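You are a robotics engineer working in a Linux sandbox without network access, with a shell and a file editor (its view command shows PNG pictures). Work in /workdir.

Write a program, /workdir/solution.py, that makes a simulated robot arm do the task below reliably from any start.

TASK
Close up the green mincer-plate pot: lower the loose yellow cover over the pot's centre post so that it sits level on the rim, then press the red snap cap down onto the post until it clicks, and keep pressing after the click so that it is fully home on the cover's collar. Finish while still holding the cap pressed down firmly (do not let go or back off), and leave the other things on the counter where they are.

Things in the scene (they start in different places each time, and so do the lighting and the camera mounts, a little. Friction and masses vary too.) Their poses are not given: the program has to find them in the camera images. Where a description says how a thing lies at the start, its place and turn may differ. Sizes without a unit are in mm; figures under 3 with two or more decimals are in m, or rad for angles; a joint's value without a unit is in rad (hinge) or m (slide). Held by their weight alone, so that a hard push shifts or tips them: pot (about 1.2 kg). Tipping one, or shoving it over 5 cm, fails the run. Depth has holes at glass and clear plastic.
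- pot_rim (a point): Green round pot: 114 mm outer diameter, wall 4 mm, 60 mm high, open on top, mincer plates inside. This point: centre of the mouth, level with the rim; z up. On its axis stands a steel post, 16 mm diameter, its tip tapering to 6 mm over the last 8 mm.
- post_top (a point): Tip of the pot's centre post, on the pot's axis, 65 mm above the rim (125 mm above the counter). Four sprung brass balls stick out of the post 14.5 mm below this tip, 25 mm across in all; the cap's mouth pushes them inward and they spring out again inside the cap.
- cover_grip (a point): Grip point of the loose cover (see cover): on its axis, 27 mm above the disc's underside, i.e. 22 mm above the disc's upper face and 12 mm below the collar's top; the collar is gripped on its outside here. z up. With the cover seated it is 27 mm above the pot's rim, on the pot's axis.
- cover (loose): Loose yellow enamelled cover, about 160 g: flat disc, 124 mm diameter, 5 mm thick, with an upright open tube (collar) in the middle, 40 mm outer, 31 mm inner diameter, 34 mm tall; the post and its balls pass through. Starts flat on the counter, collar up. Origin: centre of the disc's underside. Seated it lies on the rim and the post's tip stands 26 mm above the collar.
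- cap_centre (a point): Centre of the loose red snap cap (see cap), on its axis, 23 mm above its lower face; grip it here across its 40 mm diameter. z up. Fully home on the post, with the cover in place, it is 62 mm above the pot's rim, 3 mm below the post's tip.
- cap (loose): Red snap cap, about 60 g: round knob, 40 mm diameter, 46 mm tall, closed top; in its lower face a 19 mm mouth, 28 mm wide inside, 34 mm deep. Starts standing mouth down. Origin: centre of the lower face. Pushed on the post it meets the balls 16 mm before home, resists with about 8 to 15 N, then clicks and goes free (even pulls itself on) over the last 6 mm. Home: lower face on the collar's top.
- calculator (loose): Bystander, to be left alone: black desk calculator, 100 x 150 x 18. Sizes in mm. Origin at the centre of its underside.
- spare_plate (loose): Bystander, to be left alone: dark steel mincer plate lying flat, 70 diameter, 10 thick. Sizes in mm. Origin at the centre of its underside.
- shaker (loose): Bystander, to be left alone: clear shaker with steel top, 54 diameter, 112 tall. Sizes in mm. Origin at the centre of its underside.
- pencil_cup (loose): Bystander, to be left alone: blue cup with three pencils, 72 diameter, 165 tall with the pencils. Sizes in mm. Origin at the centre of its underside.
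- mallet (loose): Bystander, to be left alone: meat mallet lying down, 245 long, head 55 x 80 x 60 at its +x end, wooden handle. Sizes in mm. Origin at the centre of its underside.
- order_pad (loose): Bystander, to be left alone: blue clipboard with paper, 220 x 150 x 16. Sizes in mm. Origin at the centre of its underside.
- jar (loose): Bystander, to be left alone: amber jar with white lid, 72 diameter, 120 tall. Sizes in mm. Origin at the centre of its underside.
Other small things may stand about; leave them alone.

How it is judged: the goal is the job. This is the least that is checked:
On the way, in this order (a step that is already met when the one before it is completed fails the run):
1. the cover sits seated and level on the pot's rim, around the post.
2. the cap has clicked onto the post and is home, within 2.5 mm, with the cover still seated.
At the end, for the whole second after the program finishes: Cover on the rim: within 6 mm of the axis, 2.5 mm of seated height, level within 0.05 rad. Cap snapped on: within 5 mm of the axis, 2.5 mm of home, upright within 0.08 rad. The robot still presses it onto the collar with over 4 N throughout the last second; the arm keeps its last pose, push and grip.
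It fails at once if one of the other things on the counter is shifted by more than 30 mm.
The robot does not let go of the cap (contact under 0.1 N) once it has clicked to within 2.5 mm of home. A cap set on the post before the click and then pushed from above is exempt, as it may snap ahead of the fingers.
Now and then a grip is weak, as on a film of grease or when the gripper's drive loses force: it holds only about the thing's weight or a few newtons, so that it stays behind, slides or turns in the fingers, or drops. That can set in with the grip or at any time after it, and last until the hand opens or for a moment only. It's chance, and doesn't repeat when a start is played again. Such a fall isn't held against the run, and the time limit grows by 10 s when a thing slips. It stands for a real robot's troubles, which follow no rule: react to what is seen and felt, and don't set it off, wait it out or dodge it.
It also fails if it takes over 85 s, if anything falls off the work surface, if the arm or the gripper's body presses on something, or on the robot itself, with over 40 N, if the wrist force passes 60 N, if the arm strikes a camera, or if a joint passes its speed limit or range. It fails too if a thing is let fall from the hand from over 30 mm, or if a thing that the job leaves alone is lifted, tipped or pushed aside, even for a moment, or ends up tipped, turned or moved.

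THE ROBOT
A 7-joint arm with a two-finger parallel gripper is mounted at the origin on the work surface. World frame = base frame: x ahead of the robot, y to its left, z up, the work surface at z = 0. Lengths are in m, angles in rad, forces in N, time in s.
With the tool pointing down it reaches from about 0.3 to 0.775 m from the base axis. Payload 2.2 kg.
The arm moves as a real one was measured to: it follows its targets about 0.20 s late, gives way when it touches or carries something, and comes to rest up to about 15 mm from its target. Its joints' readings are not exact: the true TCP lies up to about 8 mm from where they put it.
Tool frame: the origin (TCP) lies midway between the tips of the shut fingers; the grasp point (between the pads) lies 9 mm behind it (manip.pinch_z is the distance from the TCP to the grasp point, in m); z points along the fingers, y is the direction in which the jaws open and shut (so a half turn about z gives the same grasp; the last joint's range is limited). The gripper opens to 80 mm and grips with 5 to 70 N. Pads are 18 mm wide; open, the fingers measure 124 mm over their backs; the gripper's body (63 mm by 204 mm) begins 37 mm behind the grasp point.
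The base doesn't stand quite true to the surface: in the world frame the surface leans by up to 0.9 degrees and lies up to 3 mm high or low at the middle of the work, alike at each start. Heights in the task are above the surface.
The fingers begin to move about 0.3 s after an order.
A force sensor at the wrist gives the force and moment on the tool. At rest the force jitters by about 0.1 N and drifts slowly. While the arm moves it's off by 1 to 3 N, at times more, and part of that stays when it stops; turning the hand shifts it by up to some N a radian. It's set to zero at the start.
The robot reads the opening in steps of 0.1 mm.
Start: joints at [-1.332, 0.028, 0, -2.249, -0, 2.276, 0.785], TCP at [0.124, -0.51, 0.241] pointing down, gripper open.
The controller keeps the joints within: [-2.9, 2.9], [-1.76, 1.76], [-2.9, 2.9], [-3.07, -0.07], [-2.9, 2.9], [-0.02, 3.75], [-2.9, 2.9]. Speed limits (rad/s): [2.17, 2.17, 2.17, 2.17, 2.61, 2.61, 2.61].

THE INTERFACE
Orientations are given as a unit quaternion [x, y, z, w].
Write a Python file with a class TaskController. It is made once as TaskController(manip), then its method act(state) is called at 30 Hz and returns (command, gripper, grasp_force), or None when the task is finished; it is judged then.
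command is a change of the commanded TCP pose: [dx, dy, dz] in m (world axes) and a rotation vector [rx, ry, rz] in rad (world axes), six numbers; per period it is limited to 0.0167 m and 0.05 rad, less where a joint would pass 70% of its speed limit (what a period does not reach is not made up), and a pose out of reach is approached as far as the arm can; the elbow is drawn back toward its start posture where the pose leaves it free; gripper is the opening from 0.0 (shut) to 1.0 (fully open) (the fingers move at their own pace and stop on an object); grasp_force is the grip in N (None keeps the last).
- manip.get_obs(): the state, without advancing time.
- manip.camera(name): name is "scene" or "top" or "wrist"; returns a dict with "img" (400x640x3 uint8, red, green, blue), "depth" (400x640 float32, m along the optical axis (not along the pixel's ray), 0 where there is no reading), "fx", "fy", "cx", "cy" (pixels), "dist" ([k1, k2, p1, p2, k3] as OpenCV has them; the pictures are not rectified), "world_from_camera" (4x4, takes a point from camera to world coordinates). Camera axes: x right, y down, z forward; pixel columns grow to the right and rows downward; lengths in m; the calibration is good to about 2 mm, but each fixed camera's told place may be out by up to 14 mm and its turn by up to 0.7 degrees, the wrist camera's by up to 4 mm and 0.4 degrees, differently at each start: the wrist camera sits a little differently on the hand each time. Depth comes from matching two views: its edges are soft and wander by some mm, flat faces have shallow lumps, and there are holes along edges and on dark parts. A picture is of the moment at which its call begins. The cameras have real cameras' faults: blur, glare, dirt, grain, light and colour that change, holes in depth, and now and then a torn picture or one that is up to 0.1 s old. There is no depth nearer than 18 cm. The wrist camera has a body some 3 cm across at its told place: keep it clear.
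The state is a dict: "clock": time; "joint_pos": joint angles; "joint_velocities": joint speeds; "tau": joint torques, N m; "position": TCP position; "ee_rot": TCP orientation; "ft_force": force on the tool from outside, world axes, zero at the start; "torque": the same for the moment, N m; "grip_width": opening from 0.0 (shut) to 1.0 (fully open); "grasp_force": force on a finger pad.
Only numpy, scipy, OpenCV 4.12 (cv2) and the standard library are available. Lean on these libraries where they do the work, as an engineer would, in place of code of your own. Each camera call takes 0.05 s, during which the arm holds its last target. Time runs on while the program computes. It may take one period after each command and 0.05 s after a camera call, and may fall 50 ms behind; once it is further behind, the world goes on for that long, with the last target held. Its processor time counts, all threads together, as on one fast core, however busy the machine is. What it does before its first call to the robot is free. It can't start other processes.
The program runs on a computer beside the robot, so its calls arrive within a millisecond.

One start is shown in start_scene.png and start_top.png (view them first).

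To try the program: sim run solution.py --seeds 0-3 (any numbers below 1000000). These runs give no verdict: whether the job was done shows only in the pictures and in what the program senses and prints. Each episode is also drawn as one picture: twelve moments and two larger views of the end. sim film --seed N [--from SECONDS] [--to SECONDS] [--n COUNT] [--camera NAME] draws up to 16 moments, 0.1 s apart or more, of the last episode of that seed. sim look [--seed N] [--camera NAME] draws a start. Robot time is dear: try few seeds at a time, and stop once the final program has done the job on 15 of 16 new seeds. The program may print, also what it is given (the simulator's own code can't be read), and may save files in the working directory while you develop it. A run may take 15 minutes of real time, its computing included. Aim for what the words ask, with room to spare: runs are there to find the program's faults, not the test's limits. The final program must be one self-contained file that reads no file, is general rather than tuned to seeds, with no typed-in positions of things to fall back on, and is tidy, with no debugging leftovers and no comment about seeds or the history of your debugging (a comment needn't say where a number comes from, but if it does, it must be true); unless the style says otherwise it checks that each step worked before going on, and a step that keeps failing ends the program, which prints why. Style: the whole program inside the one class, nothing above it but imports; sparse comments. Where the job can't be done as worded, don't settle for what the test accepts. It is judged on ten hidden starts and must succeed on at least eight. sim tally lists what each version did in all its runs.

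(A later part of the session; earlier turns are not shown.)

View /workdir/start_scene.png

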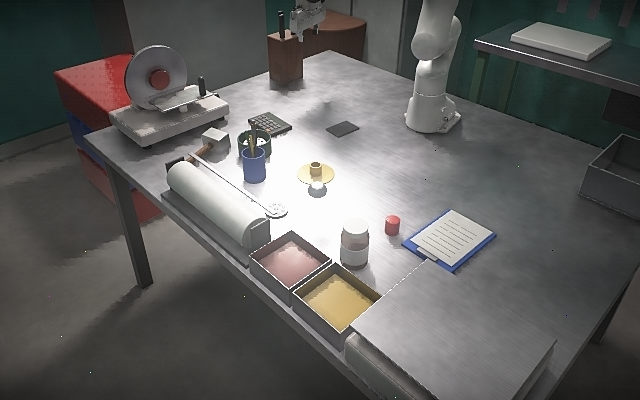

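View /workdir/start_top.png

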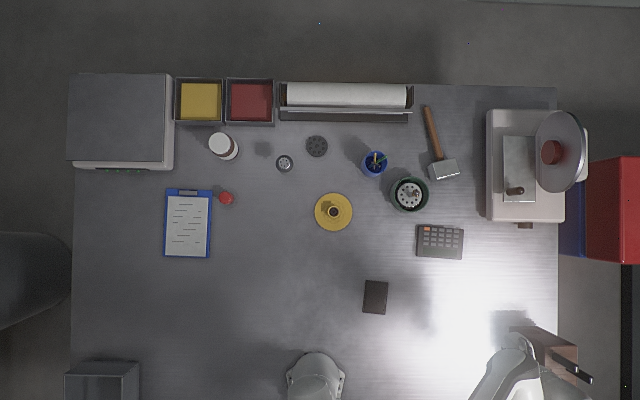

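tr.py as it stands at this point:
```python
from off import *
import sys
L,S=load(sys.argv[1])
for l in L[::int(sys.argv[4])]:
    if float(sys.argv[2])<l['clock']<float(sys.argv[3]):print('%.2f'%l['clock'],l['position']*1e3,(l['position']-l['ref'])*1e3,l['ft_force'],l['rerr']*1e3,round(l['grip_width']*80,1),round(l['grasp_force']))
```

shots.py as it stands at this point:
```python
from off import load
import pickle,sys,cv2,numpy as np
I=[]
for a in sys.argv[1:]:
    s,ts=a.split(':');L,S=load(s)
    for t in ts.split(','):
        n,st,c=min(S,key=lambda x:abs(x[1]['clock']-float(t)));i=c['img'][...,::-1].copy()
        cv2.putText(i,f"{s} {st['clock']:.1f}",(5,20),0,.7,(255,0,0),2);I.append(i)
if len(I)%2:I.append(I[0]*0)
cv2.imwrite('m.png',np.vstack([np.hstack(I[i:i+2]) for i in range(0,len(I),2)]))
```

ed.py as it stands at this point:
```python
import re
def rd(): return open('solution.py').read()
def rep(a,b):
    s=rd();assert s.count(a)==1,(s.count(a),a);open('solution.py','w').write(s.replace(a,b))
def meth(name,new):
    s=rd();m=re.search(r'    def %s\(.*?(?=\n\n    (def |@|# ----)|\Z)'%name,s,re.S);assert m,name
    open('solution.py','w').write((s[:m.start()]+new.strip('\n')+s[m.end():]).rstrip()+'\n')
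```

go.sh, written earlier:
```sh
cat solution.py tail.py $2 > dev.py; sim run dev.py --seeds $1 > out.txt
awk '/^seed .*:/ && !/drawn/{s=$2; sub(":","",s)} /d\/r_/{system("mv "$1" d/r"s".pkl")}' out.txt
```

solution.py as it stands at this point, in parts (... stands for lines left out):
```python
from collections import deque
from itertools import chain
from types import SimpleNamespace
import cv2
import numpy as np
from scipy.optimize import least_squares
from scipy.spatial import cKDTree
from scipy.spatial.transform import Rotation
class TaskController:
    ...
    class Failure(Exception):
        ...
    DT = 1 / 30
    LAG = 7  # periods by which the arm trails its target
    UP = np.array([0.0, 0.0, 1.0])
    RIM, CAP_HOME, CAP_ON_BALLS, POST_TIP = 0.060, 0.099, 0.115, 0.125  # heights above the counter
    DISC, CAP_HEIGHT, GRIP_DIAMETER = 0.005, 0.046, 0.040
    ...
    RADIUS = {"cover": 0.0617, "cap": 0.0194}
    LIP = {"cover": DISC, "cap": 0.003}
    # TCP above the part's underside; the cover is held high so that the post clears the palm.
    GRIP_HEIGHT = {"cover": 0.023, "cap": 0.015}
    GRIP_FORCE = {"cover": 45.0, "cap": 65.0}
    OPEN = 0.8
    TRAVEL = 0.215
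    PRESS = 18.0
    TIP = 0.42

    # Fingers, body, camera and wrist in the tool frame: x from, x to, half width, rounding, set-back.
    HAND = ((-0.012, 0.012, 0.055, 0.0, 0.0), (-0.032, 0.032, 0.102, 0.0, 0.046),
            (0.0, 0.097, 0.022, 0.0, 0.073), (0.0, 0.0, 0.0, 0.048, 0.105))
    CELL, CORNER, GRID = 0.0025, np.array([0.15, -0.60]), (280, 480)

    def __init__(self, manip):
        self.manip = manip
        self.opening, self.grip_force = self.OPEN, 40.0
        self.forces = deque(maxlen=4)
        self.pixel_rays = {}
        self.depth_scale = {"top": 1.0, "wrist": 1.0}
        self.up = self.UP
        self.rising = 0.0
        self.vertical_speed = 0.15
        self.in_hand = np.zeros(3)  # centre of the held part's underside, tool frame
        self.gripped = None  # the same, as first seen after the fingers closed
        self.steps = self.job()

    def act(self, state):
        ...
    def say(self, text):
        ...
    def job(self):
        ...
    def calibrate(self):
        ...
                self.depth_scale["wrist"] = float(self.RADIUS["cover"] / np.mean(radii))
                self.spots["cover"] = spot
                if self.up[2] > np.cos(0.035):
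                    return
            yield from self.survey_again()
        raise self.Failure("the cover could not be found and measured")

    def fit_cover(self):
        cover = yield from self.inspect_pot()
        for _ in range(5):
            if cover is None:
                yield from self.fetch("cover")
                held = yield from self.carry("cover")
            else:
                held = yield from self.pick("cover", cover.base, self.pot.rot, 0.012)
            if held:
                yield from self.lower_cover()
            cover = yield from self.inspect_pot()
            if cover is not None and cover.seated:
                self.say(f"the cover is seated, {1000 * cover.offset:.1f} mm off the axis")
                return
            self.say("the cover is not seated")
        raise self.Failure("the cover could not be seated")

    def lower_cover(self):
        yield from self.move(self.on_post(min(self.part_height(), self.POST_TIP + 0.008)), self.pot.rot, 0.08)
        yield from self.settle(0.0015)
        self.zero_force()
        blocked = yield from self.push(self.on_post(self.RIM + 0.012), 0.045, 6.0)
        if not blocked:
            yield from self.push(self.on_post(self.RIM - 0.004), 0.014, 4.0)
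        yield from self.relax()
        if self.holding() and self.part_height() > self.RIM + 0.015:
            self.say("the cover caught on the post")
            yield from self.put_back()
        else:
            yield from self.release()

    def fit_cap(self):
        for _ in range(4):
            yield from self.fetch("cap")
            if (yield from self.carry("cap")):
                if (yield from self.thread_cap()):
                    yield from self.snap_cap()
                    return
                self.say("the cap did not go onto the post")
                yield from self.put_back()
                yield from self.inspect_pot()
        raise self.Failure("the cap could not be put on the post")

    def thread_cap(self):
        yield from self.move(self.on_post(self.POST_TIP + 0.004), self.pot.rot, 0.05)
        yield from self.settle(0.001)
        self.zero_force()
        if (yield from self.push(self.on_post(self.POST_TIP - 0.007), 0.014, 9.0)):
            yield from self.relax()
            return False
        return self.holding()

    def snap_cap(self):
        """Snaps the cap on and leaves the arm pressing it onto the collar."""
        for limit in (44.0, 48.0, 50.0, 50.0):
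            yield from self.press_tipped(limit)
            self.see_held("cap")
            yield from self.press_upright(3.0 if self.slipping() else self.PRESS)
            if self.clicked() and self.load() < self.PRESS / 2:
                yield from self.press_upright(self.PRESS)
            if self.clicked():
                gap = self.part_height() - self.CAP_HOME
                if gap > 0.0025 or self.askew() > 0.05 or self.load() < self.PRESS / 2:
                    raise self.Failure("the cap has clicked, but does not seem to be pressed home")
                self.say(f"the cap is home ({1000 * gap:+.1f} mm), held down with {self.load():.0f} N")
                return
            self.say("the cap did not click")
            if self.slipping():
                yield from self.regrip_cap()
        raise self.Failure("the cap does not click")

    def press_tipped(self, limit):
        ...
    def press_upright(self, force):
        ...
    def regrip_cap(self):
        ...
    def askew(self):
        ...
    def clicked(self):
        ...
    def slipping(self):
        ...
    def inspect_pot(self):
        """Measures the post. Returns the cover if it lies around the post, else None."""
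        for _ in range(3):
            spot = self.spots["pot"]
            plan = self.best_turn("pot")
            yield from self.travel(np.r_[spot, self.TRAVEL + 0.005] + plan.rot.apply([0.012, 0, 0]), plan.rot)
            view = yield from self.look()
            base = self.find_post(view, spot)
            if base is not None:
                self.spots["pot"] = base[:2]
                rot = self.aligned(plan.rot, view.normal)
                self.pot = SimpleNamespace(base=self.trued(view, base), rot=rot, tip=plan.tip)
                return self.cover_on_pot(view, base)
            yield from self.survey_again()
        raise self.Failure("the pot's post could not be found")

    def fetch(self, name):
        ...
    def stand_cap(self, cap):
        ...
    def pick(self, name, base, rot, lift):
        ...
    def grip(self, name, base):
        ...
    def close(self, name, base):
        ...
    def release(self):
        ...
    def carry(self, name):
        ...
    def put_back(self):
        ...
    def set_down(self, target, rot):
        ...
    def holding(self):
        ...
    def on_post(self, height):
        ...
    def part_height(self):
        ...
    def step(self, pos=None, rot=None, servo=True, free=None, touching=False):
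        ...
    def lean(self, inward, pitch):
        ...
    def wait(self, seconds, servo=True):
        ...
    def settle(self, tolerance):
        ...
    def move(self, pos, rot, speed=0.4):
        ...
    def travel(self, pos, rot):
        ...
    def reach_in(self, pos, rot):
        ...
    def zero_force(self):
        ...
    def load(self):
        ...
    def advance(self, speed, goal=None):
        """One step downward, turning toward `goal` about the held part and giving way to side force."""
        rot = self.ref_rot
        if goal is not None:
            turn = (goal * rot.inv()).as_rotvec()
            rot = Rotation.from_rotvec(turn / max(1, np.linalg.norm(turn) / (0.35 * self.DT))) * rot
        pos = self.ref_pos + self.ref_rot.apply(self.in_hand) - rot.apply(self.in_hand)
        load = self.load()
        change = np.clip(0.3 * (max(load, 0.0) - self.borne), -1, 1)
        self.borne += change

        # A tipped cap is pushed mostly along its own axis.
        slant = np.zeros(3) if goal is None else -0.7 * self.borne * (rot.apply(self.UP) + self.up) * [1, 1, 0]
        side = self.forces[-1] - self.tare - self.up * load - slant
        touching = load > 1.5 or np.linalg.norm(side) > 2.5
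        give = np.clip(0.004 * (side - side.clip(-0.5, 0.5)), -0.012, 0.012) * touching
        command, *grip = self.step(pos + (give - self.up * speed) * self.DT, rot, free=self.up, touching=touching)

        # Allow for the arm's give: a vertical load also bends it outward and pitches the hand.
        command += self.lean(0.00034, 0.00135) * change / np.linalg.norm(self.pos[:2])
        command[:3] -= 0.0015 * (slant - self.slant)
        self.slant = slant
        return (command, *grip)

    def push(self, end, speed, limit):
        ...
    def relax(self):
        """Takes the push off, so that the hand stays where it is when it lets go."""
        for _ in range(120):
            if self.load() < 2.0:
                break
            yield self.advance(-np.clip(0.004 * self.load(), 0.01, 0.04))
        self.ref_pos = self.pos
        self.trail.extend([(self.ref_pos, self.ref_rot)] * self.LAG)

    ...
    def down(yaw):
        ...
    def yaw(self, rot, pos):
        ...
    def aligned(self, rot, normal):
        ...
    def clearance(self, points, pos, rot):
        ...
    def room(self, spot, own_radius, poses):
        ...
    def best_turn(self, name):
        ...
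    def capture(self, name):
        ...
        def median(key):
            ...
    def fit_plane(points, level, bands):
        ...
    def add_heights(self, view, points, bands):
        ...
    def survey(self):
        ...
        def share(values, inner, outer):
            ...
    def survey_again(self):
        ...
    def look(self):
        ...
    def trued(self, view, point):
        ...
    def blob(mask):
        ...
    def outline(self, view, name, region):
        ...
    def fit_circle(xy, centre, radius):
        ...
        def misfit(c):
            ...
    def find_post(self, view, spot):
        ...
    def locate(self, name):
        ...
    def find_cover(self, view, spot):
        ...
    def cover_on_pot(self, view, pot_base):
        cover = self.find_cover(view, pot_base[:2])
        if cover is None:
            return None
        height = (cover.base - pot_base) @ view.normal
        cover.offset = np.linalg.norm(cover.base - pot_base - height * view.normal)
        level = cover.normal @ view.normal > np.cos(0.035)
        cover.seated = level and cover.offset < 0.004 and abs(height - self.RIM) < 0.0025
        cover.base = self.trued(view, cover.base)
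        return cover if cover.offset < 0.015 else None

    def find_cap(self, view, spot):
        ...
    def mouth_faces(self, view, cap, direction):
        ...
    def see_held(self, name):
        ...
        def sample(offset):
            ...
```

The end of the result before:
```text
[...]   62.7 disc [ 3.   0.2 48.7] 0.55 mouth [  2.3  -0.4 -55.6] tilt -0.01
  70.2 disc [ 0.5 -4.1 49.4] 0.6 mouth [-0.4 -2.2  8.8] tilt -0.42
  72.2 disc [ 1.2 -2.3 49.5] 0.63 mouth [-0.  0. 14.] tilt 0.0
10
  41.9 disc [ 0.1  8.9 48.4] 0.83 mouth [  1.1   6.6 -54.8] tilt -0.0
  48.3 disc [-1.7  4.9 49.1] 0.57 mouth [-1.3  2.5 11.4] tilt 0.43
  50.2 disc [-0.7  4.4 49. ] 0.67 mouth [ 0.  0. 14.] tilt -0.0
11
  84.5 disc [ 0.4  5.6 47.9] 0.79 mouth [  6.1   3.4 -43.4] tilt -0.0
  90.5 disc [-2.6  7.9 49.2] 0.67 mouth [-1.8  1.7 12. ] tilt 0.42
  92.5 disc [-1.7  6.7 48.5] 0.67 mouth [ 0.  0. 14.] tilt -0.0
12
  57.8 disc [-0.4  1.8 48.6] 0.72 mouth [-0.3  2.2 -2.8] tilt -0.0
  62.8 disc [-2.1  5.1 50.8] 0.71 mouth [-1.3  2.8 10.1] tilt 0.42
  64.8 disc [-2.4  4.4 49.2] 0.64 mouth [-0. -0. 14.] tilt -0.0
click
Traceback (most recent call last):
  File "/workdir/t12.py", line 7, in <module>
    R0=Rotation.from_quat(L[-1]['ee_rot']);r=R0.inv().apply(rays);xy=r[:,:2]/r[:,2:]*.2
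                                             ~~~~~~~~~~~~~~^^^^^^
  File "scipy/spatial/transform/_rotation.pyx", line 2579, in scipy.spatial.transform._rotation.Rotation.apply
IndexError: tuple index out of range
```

```bash
cd /workdir; cat > x8.tmpl <<'E'
def meas(s,tag):
    v=s.capture('wrist');rays,_=s.outline(v,'cover',True);R0=s.pot.rot
    r=R0.inv().apply(rays);xy=r[:,:2]/r[:,2:]*.2
    c,R,g=s.fit_circle(xy,*cv2.minEnclosingCircle(xy.astype('f4')));p=R0.inv().apply(v.eye-s.pot.base)+np.r_[c,.2]*.0617/R
    m=R0.inv().apply(s.pos+s.rot.apply(s.in_hand)-s.pot.base)
    s.say(f'M {tag} tip {s.pot.tip} F {s.borne:.0f} tilt {s.askew():.2f} disc {_f(p)} mouth {_f(m)} diff {_f(p-m)}')
_adv=TaskController.advance
def adv(s,v,goal=None):
    if goal is not None:
        s.k=getattr(s,'k',0)+1
        if s.k%16==1: meas(s,'')
    return _adv(s,v,goal)
TaskController.advance=adv
_sn=TaskController.snap_cap
def sn(s):
    yield from _sn(s);meas(s,'END')
TaskController.snap_cap=sn
_lc=TaskController.lower_cover
def lc(s):
    s.in_hand=s.in_hand+[0,OFF*np.sign(s.pot.tip),0];yield from _lc(s)
TaskController.lower_cover=lc
E
for a in 0:102 .0025:105,107; do (echo "OFF=${a%:*}"; cat x8.tmpl) > x8.py; sh go.sh ${a#*:} x8.py; grep -e peaks -e ' M ' -e 'the c' -e tipped out.txt | cut -c1-150; done
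```

```text
  peaks (forces smoothed over 0.04 s; joint_speed as a share of its limit): {'wrist_N': 39.28, 'joint_speed': 0.35}
     31.3 s  the cover is seated, 1.5 mm off the axis
     45.6 s  M  tip 0.42 F 1 tilt 0.01 disc [  2.8   0.9 -63.9] mouth [   1.5    1.7 -117.6] diff [ 1.2 -0.9 53.7]
     46.3 s  M  tip 0.42 F 4 tilt 0.10 disc [  2.8   0.8 -64.7] mouth [   1.6    0.9 -114.7] diff [ 1.3 -0.1 50. ]
     47.0 s  M  tip 0.42 F 9 tilt 0.28 disc [  2.3   1.5 -64.6] mouth [   0.4    1.4 -113. ] diff [ 1.9  0.1 48.3]
     47.6 s  M  tip 0.42 F 14 tilt 0.40 disc [  1.8   2.4 -63.8] mouth [   0.     1.2 -111.6] diff [ 1.7  1.2 47.8]
     48.3 s  M  tip 0.42 F 19 tilt 0.42 disc [  1.7   2.5 -63.5] mouth [  -0.1    1.  -111. ] diff [ 1.7  1.5 47.5]
     49.0 s  M  tip 0.42 F 24 tilt 0.42 disc [  1.5   2.4 -63.3] mouth [  -0.1    0.7 -110.5] diff [ 1.7  1.7 47.1]
     49.7 s  M  tip 0.42 F 28 tilt 0.42 disc [  1.4   2.4 -63.2] mouth [  -0.2    0.5 -110.1] diff [ 1.6  1.8 46.9]
     50.4 s  M  tip 0.42 F 33 tilt 0.42 disc [  1.3   2.1 -63.1] mouth [  -0.3    0.1 -109.5] diff [ 1.6  2.  46.4]
     51.1 s  M  tip 0.42 F 37 tilt 0.42 disc [  1.4   0.9 -63. ] mouth [  -0.4   -1.3 -108.9] diff [ 1.7  2.2 45.9]
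     51.2 s     .press_tipped None h 103.5 borne 38 F [ 3.1 -5.3 48.9]
     51.9 s  M  tip 0.42 F 31 tilt 0.35 disc [  0.    2.7 -63.1] mouth [ -1.1  -5.2 -99. ] diff [ 1.1  8.  35.8]
     52.6 s  M  tip 0.42 F 23 tilt 0.16 disc [  0.5   2.7 -63.8] mouth [ -0.7  -5.6 -98.5] diff [ 1.2  8.3 34.7]
     53.3 s  M  tip 0.42 F 19 tilt 0.02 disc [  0.5   1.  -63.9] mouth [ -0.8  -5.5 -97.9] diff [ 1.3  6.5 34. ]
     53.8 s  the cap is home (-1.6 mm), held down with 19 N
     53.8 s  M END tip 0.42 F 19 tilt 0.01 disc [  0.5   0.7 -63.9] mouth [ -0.7  -5.4 -97.5] diff [ 1.3  6.1 33.6]
  peaks (forces smoothed over 0.04 s; joint_speed as a share of its limit): {'wrist_N': 33.44, 'joint_speed': 0.37}
     28.1 s  the cover is seated, 0.9 mm off the axis
     45.2 s  M  tip 0.42 F 0 tilt 0.00 disc [  1.4   0.3 -63.5] mouth [   0.2    1.1 -117.7] diff [ 1.2 -0.8 54.3]
     45.9 s  M  tip 0.42 F 3 tilt 0.11 disc [  1.4   0.5 -63.9] mouth [   0.5    1.9 -114.4] diff [ 0.9 -1.3 50.5]
     46.5 s  M  tip 0.42 F 8 tilt 0.29 disc [  0.8   1.7 -62.9] mouth [   0.4    3.3 -111.8] diff [ 0.5 -1.6 48.9]
     47.2 s  M  tip 0.42 F 12 tilt 0.40 disc [  0.4   2.9 -61.6] mouth [   0.2    3.6 -109.9] diff [ 0.2 -0.6 48.4]
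     47.9 s  M  tip 0.42 F 18 tilt 0.42 disc [  0.3   3.1 -61.2] mouth [   0.     3.5 -109.5] diff [ 0.2 -0.4 48.3]
     48.6 s  M  tip 0.42 F 22 tilt 0.42 disc [  0.2   3.1 -61.1] mouth [   0.2    3.3 -108.9] diff [-0.  -0.2 47.8]
     49.3 s  M  tip 0.42 F 27 tilt 0.42 disc [  0.    2.9 -60.7] mouth [   0.1    3.2 -108.7] diff [-0.1 -0.3 48. ]
     50.0 s  M  tip 0.42 F 31 tilt 0.42 disc [ -0.    2.9 -60.8] mouth [  -0.     2.4 -107.2] diff [-0.   0.5 46.4]
     50.2 s     .press_tipped None h 105.0 borne 31 F [ 5.2 -4.3 14.9]
     50.8 s  M  tip 0.42 F 29 tilt 0.38 disc [ -0.4   7.1 -61.5] mouth [ -0.4  -0.1 -98. ] diff [-0.   7.2 36.5]
     51.5 s  M  tip 0.42 F 22 tilt 0.19 disc [  0.    6.5 -63.2] mouth [  0.2  -0.7 -98.5] diff [-0.2  7.2 35.3]
     52.1 s  M  tip 0.42 F 19 tilt 0.03 disc [  0.1   4.9 -63.8] mouth [  0.7  -1.5 -98.5] diff [-0.6  6.4 34.7]
     52.8 s  the cap is home (-0.4 mm), held down with 19 N
     52.8 s  M END tip 0.42 F 19 tilt 0.00 disc [  0.1   4.5 -63.8] mouth [  0.7  -1.5 -98.6] diff [-0.6  6.  34.9]
  peaks (forces smoothed over 0.04 s; joint_speed as a share of its limit): {'wrist_N': 37.46, 'joint_speed': 0.35}
     30.2 s  the cover is seated, 3.1 mm off the axis
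     44.8 s  M  tip 0.42 F 0 tilt 0.01 disc [  2.8  -1.9 -64.9] mouth [   2.4    0.6 -117.7] diff [ 0.4 -2.5 52.8]
     45.4 s  M  tip 0.42 F 5 tilt 0.10 disc [  2.5  -1.8 -66. ] mouth [   2.8    1.7 -115.6] diff [-0.2 -3.5 49.7]
     46.1 s  M  tip 0.42 F 9 tilt 0.28 disc [  2.1  -1.  -65.4] mouth [   0.3    3.1 -113.2] diff [ 1.8 -4.1 47.8]
     46.8 s  M  tip 0.42 F 14 tilt 0.40 disc [  1.6   0.1 -64.6] mouth [  -0.3    3.  -111.8] diff [ 1.9 -2.8 47.2]
     47.5 s  M  tip 0.42 F 20 tilt 0.42 disc [  1.5   0.3 -64.3] mouth [  -0.4    2.8 -111.3] diff [ 1.9 -2.5 46.9]
     48.2 s  M  tip 0.42 F 25 tilt 0.42 disc [  1.4   0.2 -64.2] mouth [  -0.7    2.5 -110.6] diff [ 2.  -2.2 46.3]
     48.9 s  M  tip 0.42 F 30 tilt 0.42 disc [  1.2   0.1 -64.1] mouth [  -0.9    2.1 -110. ] diff [ 2.2 -2.  45.9]
     49.5 s  M  tip 0.42 F 33 tilt 0.43 disc [  1.5  -0.5 -63.9] mouth [  -0.9    1.1 -108.2] diff [ 2.5 -1.5 44.3]
     49.7 s     .press_tipped None h 104.5 borne 32 F [-7.1 -3.9 34.7]
     50.4 s  M  tip 0.42 F 29 tilt 0.34 disc [  1.5   0.1 -64. ] mouth [  -0.3   -0.8 -104.2] diff [ 1.7  0.9 40.2]
     51.0 s  M  tip 0.42 F 21 tilt 0.15 disc [  1.9   0.  -64.9] mouth [   0.2   -1.  -102. ] diff [ 1.7  1.  37.2]
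     51.7 s  M  tip 0.42 F 17 tilt 0.02 disc [  1.9  -1.  -65.7] mouth [   0.4   -1.1 -100.2] diff [ 1.5  0.1 34.5]
     52.4 s  M  tip 0.42 F 17 tilt 0.01 disc [  1.8  -1.2 -65.7] mouth [  0.3  -1.1 -99.8] diff [ 1.5 -0.1 34.1]
     52.6 s  the cap is home (+0.3 mm), held down with 17 N
     52.6 s  M END tip 0.42 F 17 tilt 0.01 disc [  1.8  -1.3 -65.7] mouth [  0.3  -1.1 -99.3] diff [ 1.5 -0.1 33.6]
```

```bash
cd /workdir; python3 -c "
import cv2,numpy as np
I=[cv2.imread(f'pics/film_{n}.png')[875:,100:500] for n in('31_4','31_5','31_7','27_2','27_3','22_2')]
cv2.imwrite('m.png',np.vstack([np.hstack(I[:3]),np.hstack(I[3:])]))"; grep -e 'g 45' -e settle -e 'push' out.txt | head -8; python3 tr.py 105 21.5 26 4
```

View /workdir/m.png

```text
     15.1 s     .settle None [-0.1  0.4 -0.2] [ 0.6  0.9 -0.1]
     15.8 s     .see_held 0.0 [-0.1  3.  22.3]  w 38.8 g 45 h -0.5 F [-0.2  0.4 -0.1]
     17.0 s     .see_held 0.5 [-0.1  3.  22.8]  w 38.8 g 45 h 19.4 F [-0.3  0.4 -1. ]
     20.7 s     .see_held 1.0 [-0.1  3.  23.3]  w 38.8 g 45 h 159.2 F [ 0.   0.7 -2.5]
     21.7 s     .settle None [0.5 0.4 0.9] [-1.3  0.4 -0.2]
     23.2 s     .push False h 72.0 F [ 0.2  0.1 -0.4]
     24.2 s     .push True h 58.2 F [-1.5 -0.8  4.4]
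     35.1 s     .settle None [-0.   0.  -0.1] [ 1.9  0.2 -0. ]
21.63 [540.1 288.8 159.7] [0.7 0.5 1.3] [-3.5 -3.  -1.4] [-1.2  0.7 -0.2] 38.8 45
21.77 [539.7 288.3 158.6] [0.3 0.  6.2] [-3.7 -3.2 -1.4] [-1.5 -0.3 -0.4] 38.8 45
21.90 [539.4 287.9 156.9] [-0.1 -0.4 10.5] [-3.1 -3.1 -1. ] [-1.2 -2.  -0.6] 38.8 45
22.03 [538.8 287.5 152.4] [-0.7 -0.8 12. ] [-3.6 -3.1 -1.2] [-1.3 -2.2 -0.7] 38.8 45
22.17 [538.4 287.3 146.1] [-1.1 -1.  11.7] [-3.2 -3.6 -0.9] [-1.6 -1.7 -0.6] 38.8 45
22.30 [538.4 287.4 139.6] [-1.1 -0.9 11.1] [-3.9 -3.3 -1.2] [-2.1 -0.9 -0.5] 38.8 45
22.43 [538.6 287.5 133.3] [-1.  -0.8 10.9] [-4.1 -2.8 -0.8] [-2.1 -0.7 -0.4] 38.8 45
22.57 [538.8 287.6 127.3] [-0.8 -0.7 10.9] [-4.4 -2.8 -1.7] [-2.  -1.  -0.4] 38.8 45
22.70 [538.9 287.7 121.4] [-0.7 -0.6 10.9] [-3.6 -2.6 -0.6] [-1.8 -1.2 -0.4] 38.8 45
22.83 [539.  287.7 115.4] [-0.7 -0.6 10.9] [-4.6 -2.5 -1.1] [-1.8 -1.1 -0.4] 38.8 45
22.97 [538.9 287.7 109.4] [-0.8 -0.6 11. ] [-4.2 -3.  -1.6] [-1.8 -1.  -0.4] 38.8 45
23.10 [538.8 287.6 103.4] [-1.  -0.7 11. ] [-3.7 -2.8 -1.8] [-1.8 -0.9 -0.4] 38.8 45
23.23 [538.7 287.5  97.4] [-1.1 -0.7  9.9] [-3.4 -2.9 -1.6] [-1.6 -1.  -0.5] 38.8 45
23.37 [538.5 287.4  91.5] [-1.3 -0.9  5.9] [-4.  -3.5 -1.2] [-1.5 -1.  -0.5] 38.8 45
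23.50 [538.2 287.2  87.2] [-1.6 -1.   3.5] [-4.2 -3.8 -1.5] [-1.8 -0.3 -0.5] 38.8 45
23.63 [538.1 287.2  85.1] [-1.7 -1.1  3.2] [-4.2 -3.3 -1.3] [-1.8 -0.4 -0.5] 38.8 45
23.77 [538.2 287.2  83.8] [-1.6 -1.   3.8] [-4.9 -3.6  1.4] [-1.5 -1.1 -0.5] 38.8 45
23.90 [538.5 287.4  83.8] [-1.1 -0.8  5.6] [-4.7 -3.7  0.9] [-1.2 -2.2 -0.4] 38.8 45
24.03 [538.6 287.4  83.7] [-0.7 -0.7  7.5] [-5.  -3.6  1.5] [-1.3 -2.3 -0.3] 38.8 45
24.17 [538.6 287.4  83.7] [-0.2 -0.6  9.2] [-5.1 -3.7  2.5] [-1.5 -2.3 -0.2] 38.8 45
24.30 [538.5 287.5  83.6] [ 0.3 -0.4  7.8] [-5.1 -3.7  3.4] [-1.7 -2.3 -0.2] 38.8 45
24.43 [538.5 287.5  83.6] [ 0.8 -0.2  5.3] [-5.2 -3.7  3.5] [-1.7 -2.3 -0.1] 38.8 45
24.57 [538.5 287.5  83.6] [ 1.3 -0.   2.8] [-5.1 -3.8  3.4] [-1.7 -2.3 -0.1] 38.8 45
24.70 [538.6 287.5  83.6] [1.9 0.2 0.4] [-5.4 -4.   3.2] [-1.7 -2.4 -0.1] 38.8 45
24.83 [538.6 287.5  83.7] [ 2.5  0.5 -1.6] [-5.  -3.8  2.3] [-1.6 -2.5 -0.1] 38.8 45
24.97 [538.7 287.5  83.7] [ 3.   0.7 -3.1] [-4.9 -3.9  1.4] [-1.6 -2.6 -0.2] 38.8 45
25.10 [538.7 287.5  83.8] [0. 0. 0.] [-4.4 -3.8  0.6] [-1.5 -2.7 -0.2] 38.8 45
25.23 [538.7 287.5  83.8] [0. 0. 0.] [-4.6 -3.6  0.2] [-1.5 -2.7 -0.2] 38.8 45
25.37 [538.7 287.5  83.8] [ 0. -0.  0.] [-4.5 -3.6  0. ] [-1.5 -2.7 -0.2] 38.8 45
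25.50 [538.8 287.6  83.9] [0.1 0.  0.1] [-4.3 -3.2 -0.1] [-1.5 -2.9 -0.2] 45.0 0
25.63 [538.9 287.6  84. ] [0.2 0.1 0.2] [-4.3 -3.2 -0.2] [-1.3 -3.1 -0.2] 57.7 0
25.77 [539.  287.6  84. ] [ 0.2  0.1 -1.2] [-4.2 -3.4 -0.1] [-1.3 -3.2 -0.2] 63.6 0
25.90 [539.  287.7  84.1] [ 0.3  0.1 -8.9] [-4.2 -3.4 -0.3] [-1.2 -3.3 -0.2] 64.0 0
```

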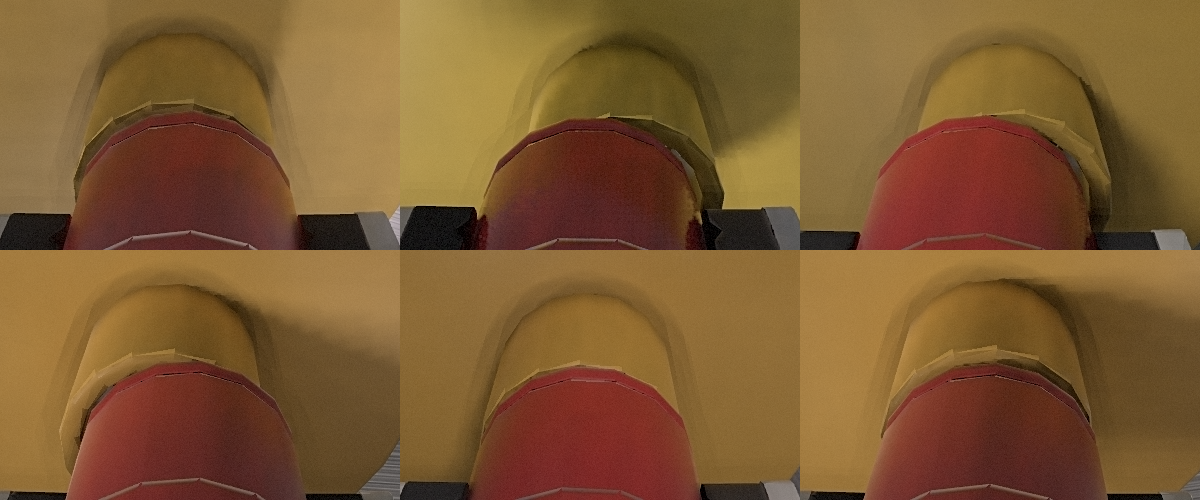

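```bash
cd /workdir; grep -e calib -e find_post -e cover_on -e 'g 45' -e 'g 65 h 1[56]' -e locate out.txt | cut -c1-170; python3 shots.py 105:$(grep find_post out.txt | head -2 | awk '{printf "%s,",$1}')20.7,15.8
```

View /workdir/m.png

```text
      5.8 s     .calibrate None [  -5.9    0.5 1000. ] {'top': 1.0, 'wrist': 1.0006196290658218}
      8.8 s     .find_post [545.4 285.8   1.7] 
      8.8 s     .cover_on_pot None 
     11.1 s     .locate {'base': '[553.8 109.7   1.6]', 'normal': '[-25.6   7.2 999.6]', 'radius': '61.7', 'upright': 'True'} 
     13.0 s     .locate {'base': '[554.  110.1   1.7]', 'normal': '[-25.6   6.2 999.7]', 'radius': '61.6', 'upright': 'True'} 
     15.8 s     .see_held 0.0 [-0.1  3.  22.3]  w 38.8 g 45 h -0.5 F [-0.2  0.4 -0.1]
     17.0 s     .see_held 0.5 [-0.1  3.  22.8]  w 38.8 g 45 h 19.4 F [-0.3  0.4 -1. ]
     20.7 s     .see_held 1.0 [-0.1  3.  23.3]  w 38.8 g 45 h 159.2 F [ 0.   0.7 -2.5]
     28.1 s     .find_post [545.8 284.4   0.7] 
     28.1 s     .cover_on_pot {'base': '[540.1 283.9  61. ]', 'normal': '[-26.7   2.3 999.6]', 'radius': '61.6', 'upright': 'True', 'offset': '0.9', 'seated': 'True'} 
     30.9 s     .locate {'base': '[ 451.2 -153.6    2.1]', 'normal': '[-24.2  15.8 999.6]', 'upright': 'True', 'heading': '479.1'} 
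     32.8 s     .locate {'base': '[ 451.1 -153.6    2.3]', 'normal': '[-23.7  14.9 999.6]', 'upright': 'True', 'heading': '292.6'} 
     41.5 s     .see_held 0.0 [ 0.4  3.2 14.1]  w 39.0 g 65 h 159.7 F [-1.  -1.7 -1.6]
      5.6 s     .calibrate None [-13.8  -0.3 999.9] {'top': 1.0, 'wrist': 1.0139133697090825}
      9.2 s     .find_post [ 468.3 -295.7   -1.5] 
      9.2 s     .cover_on_pot None 
     12.1 s     .locate {'base': '[496.6 132.6  -3.9]', 'normal': '[-28.8   2.4 999.6]', 'radius': '61.7', 'upright': 'True'} 
     13.8 s     .locate {'base': '[496.2 133.1  -3.1]', 'normal': '[-28.4   0.4 999.6]', 'radius': '61.7', 'upright': 'True'} 
     16.6 s     .see_held 0.0 [-1.4  0.7 21.8]  w 38.8 g 45 h -2.5 F [0.1 0.3 0.1]
     17.8 s     .see_held 0.5 [-1.4  0.7 21.3]  w 38.8 g 45 h 19.4 F [ 0.3 -0.4 -1.8]
     22.2 s     .see_held 0.5 [-1.4  0.7 21.3]  w 38.8 g 45 h 160.2 F [ 0.4 -0.8 -2.1]
     30.2 s     .find_post [ 468.8 -295.9   -1.4] 
     30.2 s     .cover_on_pot {'base': '[ 467.4 -288.9   59.8]', 'normal': '[-24.4  20.1 999.5]', 'radius': '61.6', 'upright': 'True', 'offset': '3.1', 'seated': 'True'} 
     32.5 s     .locate {'base': '[574.4 -74.3  -1.7]', 'normal': '[-28.6  12.1 999.5]', 'upright': 'True', 'heading': '2822.0'} 
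     34.3 s     .locate {'base': '[574.5 -74.1  -1. ]', 'normal': '[-29.2  10.2 999.5]', 'upright': 'True', 'heading': '102.5'} 
     42.4 s     .see_held 0.0 [-1.6  0.7 13.8]  w 38.5 g 65 h 163.3 F [ 0.1 -0.8 -0.4]
```

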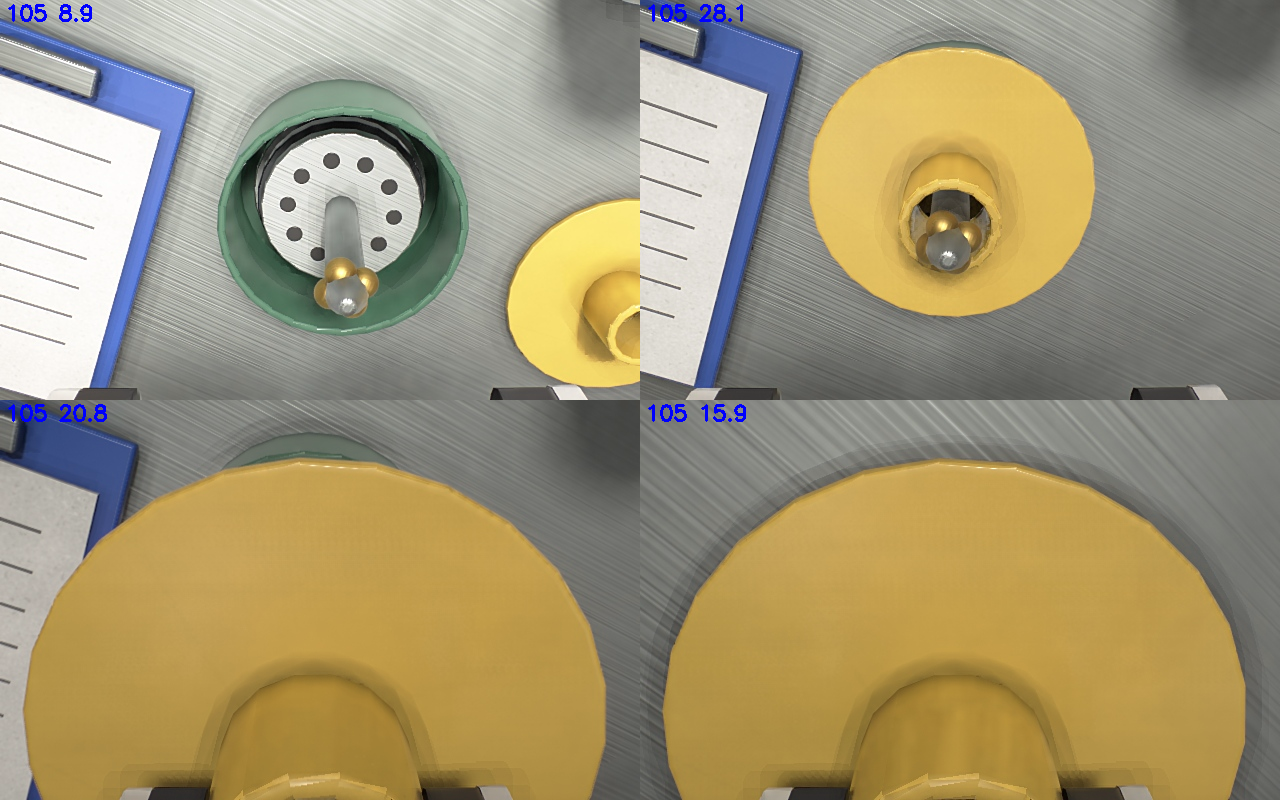

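```bash
cd /workdir; cat > p11.py <<'E'
from ed import *
meth('fit_cover','''
    def fit_cover(self):
        cover = yield from self.inspect_pot()
        for attempt in range(5):
            if cover is None:
                yield from self.fetch("cover")
                held = yield from self.carry("cover")
            else:
                held = yield from self.pick("cover", cover.base, self.pot.rot, 0.006)
            if held:
                yield from self.lower_cover()
            cover = yield from self.inspect_pot()
            if cover is not None and cover.seated and (cover.aside > 0.0018 or attempt > 0):
                self.say(f"the cover is seated, {1000 * cover.aside:.1f} mm aside")
                return
            self.say("the cover does not sit right")
        raise self.Failure("the cover could not be seated")
''')
meth('lower_cover','''
    def lower_cover(self):
        around_balls = self.RIM + 0.025
        yield from self.move(self.on_post(min(self.part_height(), self.POST_TIP + 0.008)), self.pot.rot, 0.08)
        yield from self.settle(0.0015)
        self.zero_force()
        if not (yield from self.push(self.on_post(around_balls + 0.011), 0.045, 6.0)):
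            yield from self.move(self.on_post(around_balls), self.pot.rot, 0.05)
            yield from self.edge_cover()
            yield from self.push(self.on_post(self.RIM - 0.004), 0.018, 4.0)
        yield from self.relax()
        if self.holding() and self.part_height() > self.RIM + 0.015:
            self.say("the cover caught on the post")
            yield from self.put_back()
        else:
            yield from self.release()

    def edge_cover(self):
        """Shifts the collar until it touches the balls.

        There it catches the tipped cap's low edge on its top, not in its bore, and is drawn
        back to the middle as the cap is straightened.
        """
        yield from self.wait(0.2)
        self.zero_force()
        for _ in range(50):
            if (self.tare - np.mean(self.forces, axis=0)) @ self.pot.aside > 1.2:
                break
            yield self.step(self.ref_pos + self.pot.aside * 0.004 * self.DT)
        self.accept_position()
''')
rep('''        self.ref_pos = self.pos
        self.trail.extend''','''        self.accept_position()

    def accept_position(self):
        self.ref_pos = self.pos
        self.trail.extend''')
rep('plan = self.best_turn("pot")','plan = self.pot or self.best_turn("pot")')
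rep("rot=rot, tip=plan.tip)","rot=rot, tip=plan.tip,\n                                           aside=rot.apply([0, -np.sign(plan.tip), 0]))")
rep("        self.steps = self.job()\n","        self.pot = None\n        self.steps = self.job()\n")
rep("        cover.offset = np.linalg.norm(cover.base - pot_base - height * view.normal)\n","        shift = cover.base - pot_base - height * view.normal\n        offset, cover.aside = np.linalg.norm(shift), shift @ self.pot.aside\n")
rep("cover.offset < 0.004 ","offset < 0.0047 ")
rep("cover.offset < 0.015","offset < 0.015")
E
python3 p11.py; sed -e '/^_lc/,$d' -e 's/s.k%16==1/s.k==1/' x8.tmpl > x8.py; sh go.sh 102,105,8,11 x8.py; grep -e ': ran' -e stopped -e peaks -e ' M ' -e 'the c' -e tipped out.txt | cut -c1-150
```

```text
seed 102: ran (56.96 s, 0.24 s of it while the program computed)
  peaks (forces smoothed over 0.04 s; joint_speed as a share of its limit): {'wrist_N': 42.8, 'joint_speed': 0.35}
     34.2 s  the cover is seated, 3.9 mm aside
     48.5 s  M  tip 0.42 F 0 tilt 0.01 disc [  2.8  -4.3 -63.9] mouth [   1.7    1.7 -117.6] diff [ 1.2 -6.  53.7]
     53.2 s     .press_tipped None h 104.1 borne 37 F [  0.5 -10.4  55.1]
     55.3 s  the cap is home (-0.9 mm), held down with 17 N
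     55.3 s  M END tip 0.42 F 17 tilt 0.01 disc [  2.  -11.5 -63.8] mouth [  0.2  -5.7 -98.2] diff [ 1.8 -5.8 34.4]
seed 105: ran (56.08 s, 0.29 s of it while the program computed)
  peaks (forces smoothed over 0.04 s; joint_speed as a share of its limit): {'wrist_N': 40.17, 'joint_speed': 0.37}
     30.4 s  the cover is seated, 3.4 mm aside
     47.6 s  M  tip 0.42 F 0 tilt 0.00 disc [  3.3  -3.1 -63.8] mouth [   0.3    1.1 -117.7] diff [ 2.9 -4.3 53.9]
     52.1 s     .press_tipped None h 104.0 borne 34 F [ 6.5 -4.3 18.7]
     54.4 s  the cap is home (-0.9 mm), held down with 16 N
     54.4 s  M END tip 0.42 F 16 tilt 0.01 disc [  2.4  -4.5 -63.7] mouth [  0.3  -1.5 -98.2] diff [ 2.1 -2.9 34.4]
seed 8: ran (52.97 s, 0.25 s of it while the program computed)
  peaks (forces smoothed over 0.04 s; joint_speed as a share of its limit): {'wrist_N': 41.98, 'joint_speed': 0.42}
     29.8 s  the cover is seated, 4.1 mm aside
     45.3 s  M  tip 0.42 F 0 tilt 0.00 disc [ -0.1  -3.8 -63.4] mouth [   1.2    1.3 -117.8] diff [-1.2 -5.1 54.4]
     49.4 s     .press_tipped None h 106.1 borne 35 F [ 5.2 -2.8 19.4]
     51.3 s  the cap is home (+0.2 mm), held down with 18 N
     51.3 s  M END tip 0.42 F 17 tilt 0.00 disc [ -0.8 -10.8 -64.4] mouth [ -0.3  -4.4 -99.2] diff [-0.5 -6.4 34.9]
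seed 11: ran (66.71 s, 0.28 s of it while the program computed)
  peaks (forces smoothed over 0.04 s; joint_speed as a share of its limit): {'wrist_N': 40.98, 'joint_speed': 0.28}
     29.6 s  the cover does not sit right
     44.4 s  the cover is seated, 4.1 mm aside
     58.9 s  M  tip 0.42 F 0 tilt 0.01 disc [ -0.1  -4.2 -64.2] mouth [   1.1    0.6 -117.7] diff [-1.2 -4.8 53.5]
     63.1 s     .press_tipped None h 105.1 borne 36 F [ 0.4 -6.4 30.4]
     65.0 s  the cap is home (+0.5 mm), held down with 16 N
     65.0 s  M END tip 0.42 F 17 tilt 0.00 disc [ -0.6  -7.5 -64.4] mouth [ -0.2  -2.2 -99.5] diff [-0.4 -5.3 35.1]
```

```bash
cd /workdir; cat > p12.py <<'E'
from ed import *
rep("TIP = 0.42","TIP = 0.30")
rep("-0.7 * self.borne *","-0.8 * self.borne *")
rep("(44.0, 48.0, 50.0, 50.0)","(50.0, 52.0, 54.0, 54.0)")
rep('''self.pot.aside * 0.004 * self.DT)
        self.accept_position()
''','''self.pot.aside * 0.004 * self.DT)
        self.accept_position()
        yield from self.move(self.ref_pos - self.pot.aside * 0.0012, self.pot.rot)
''')
E
python3 p12.py; sed -e '/^_lc/,$d' -e 's/s.k%16==1/s.k==1/' x8.tmpl > x8.py; cat >> x8.py <<'E'
def sn2(s):
    yield from sn(s)
    yield from s.press_upright(3.);yield from s.relax();yield from s.release()
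    R=s.pot.rot;b=s.pot.base
    yield from s.travel(b+s.up*.235+R.apply([.05,0,0]),R);v=yield from s.look()
    cv=s.find_cover(v,b[:2]);cp=s.find_cap(v,b[:2])
    flat=lambda p:(p-np.multiply.outer(p@v.normal-v.level,v.normal))[...,:2]
    P=flat(v.points[(v.height>.012)&(v.height<.04)]);d=P-flat(cv.base);r=np.linalg.norm(d,axis=1)
    P=P[(r<.07)&(d@R.apply([1,0,0])[:2]>.6*r)]
    c=least_squares(lambda c:np.hypot(*(P-c).T)-.057,flat(cv.base),loss='cauchy',f_scale=.001).x
    t=lambda p:_f(R.inv().apply(np.r_[flat(p)-c,0])[:2])+' z '+_f(float(p@v.normal-v.level))
    s.say(f'M TRUE n {len(P)} cover {t(cv.base)} cap {t(cp.base) if cp else None}')
TaskController.snap_cap=sn2
E
cat > s2.sh <<'E'
grep -e ': ran' -e stopped -e peaks -e ' M ' -e 'the c' -e tipped -e Giving -e Error out.txt | sed 's/(forces smoothed.*limit)//' | cut -c1-130
E
sh go.sh 102,105,8,11 x8.py; sh s2.sh
```

```text
seed 102: ran (62.36 s, 0.24 s of it while the program computed)
  peaks : {'wrist_N': 46.33, 'joint_speed': 0.35}
     34.4 s  the cover is seated, 2.8 mm aside
     48.6 s  M  tip 0.3 F 0 tilt 0.01 disc [  2.5  -3.3 -63.9] mouth [   1.6    1.7 -117.6] diff [ 0.9 -5.  53.7]
     53.6 s     .press_tipped None h 103.3 borne 41 F [ 4.4 -3.8 35.9]
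     55.7 s  the cap is home (-1.8 mm), held down with 19 N
     55.7 s  M END tip 0.3 F 20 tilt 0.01 disc [  1.4  -4.6 -63.6] mouth [ -1.1  -4.  -97.3] diff [ 2.5 -0.6 33.7]
     60.8 s  M TRUE n 1236 cover [ 2.6 -2.3] z 60.2 cap [-0.1  0. ] z 99.7
seed 105: ran (61.98 s, 0.23 s of it while the program computed)
  peaks : {'wrist_N': 47.35, 'joint_speed': 0.37}
     30.7 s  the cover is seated, 2.4 mm aside
     47.9 s  M  tip 0.3 F 0 tilt 0.00 disc [  3.5  -2.2 -63.8] mouth [   0.2    1.1 -117.6] diff [ 3.3 -3.3 53.9]
     53.1 s     .press_tipped None h 103.3 borne 44 F [ 8.8 -0.9 11.4]
     55.4 s  the cap is home (-0.3 mm), held down with 19 N
     55.4 s  M END tip 0.3 F 19 tilt 0.01 disc [  2.2  -3.  -63.7] mouth [ -0.2  -2.7 -98.8] diff [ 2.4 -0.3 35. ]
     60.5 s  M TRUE n 1017 cover [ 3.2 -2.5] z 60.1 cap [-0.6 -1. ] z 99.4
seed 8: ran (64.13 s, 0.24 s of it while the program computed)
  peaks : {'wrist_N': 47.15, 'joint_speed': 0.42}
     30.0 s  the cover is seated, 2.8 mm aside
     39.6 s  the grip on the cap did not hold
     51.4 s  M  tip 0.3 F 0 tilt 0.00 disc [  0.   -2.3 -64. ] mouth [   1.2    1.4 -117.9] diff [-1.1 -3.7 53.9]
     55.6 s     .press_tipped None h 107.1 borne 40 F [ 6.8 -3.9 14.1]
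     57.5 s  the cap is home (+0.4 mm), held down with 19 N
     57.5 s  M END tip 0.3 F 19 tilt 0.00 disc [ -0.6  -3.8 -64.1] mouth [ -1.2  -3.2 -99.4] diff [ 0.6 -0.6 35.4]
     62.6 s  M TRUE n 1424 cover [ 1.7 -3. ] z 60.4 cap [ 0.5 -1.6] z 100.1
seed 11: ran (57.54 s, 0.26 s of it while the program computed)
  peaks : {'wrist_N': 47.8, 'joint_speed': 0.28}
     29.9 s  the cover is seated, 2.6 mm aside
     44.4 s  M  tip 0.3 F 0 tilt 0.01 disc [ -0.9  -2.7 -64.2] mouth [   1.2    0.6 -117.7] diff [-2.1 -3.3 53.6]
     48.9 s     .press_tipped None h 107.0 borne 41 F [ 2.1 -4.8 29.8]
     50.9 s  the cap is home (+0.8 mm), held down with 19 N
     50.9 s  M END tip 0.3 F 19 tilt 0.00 disc [ -2.1  -3.4 -64.4] mouth [ -1.4  -3.2 -99.8] diff [-0.7 -0.2 35.5]
     56.0 s  M TRUE n 1750 cover [ 0.3 -1.9] z 60.5 cap [ 0.3 -1.1] z 100.1
```

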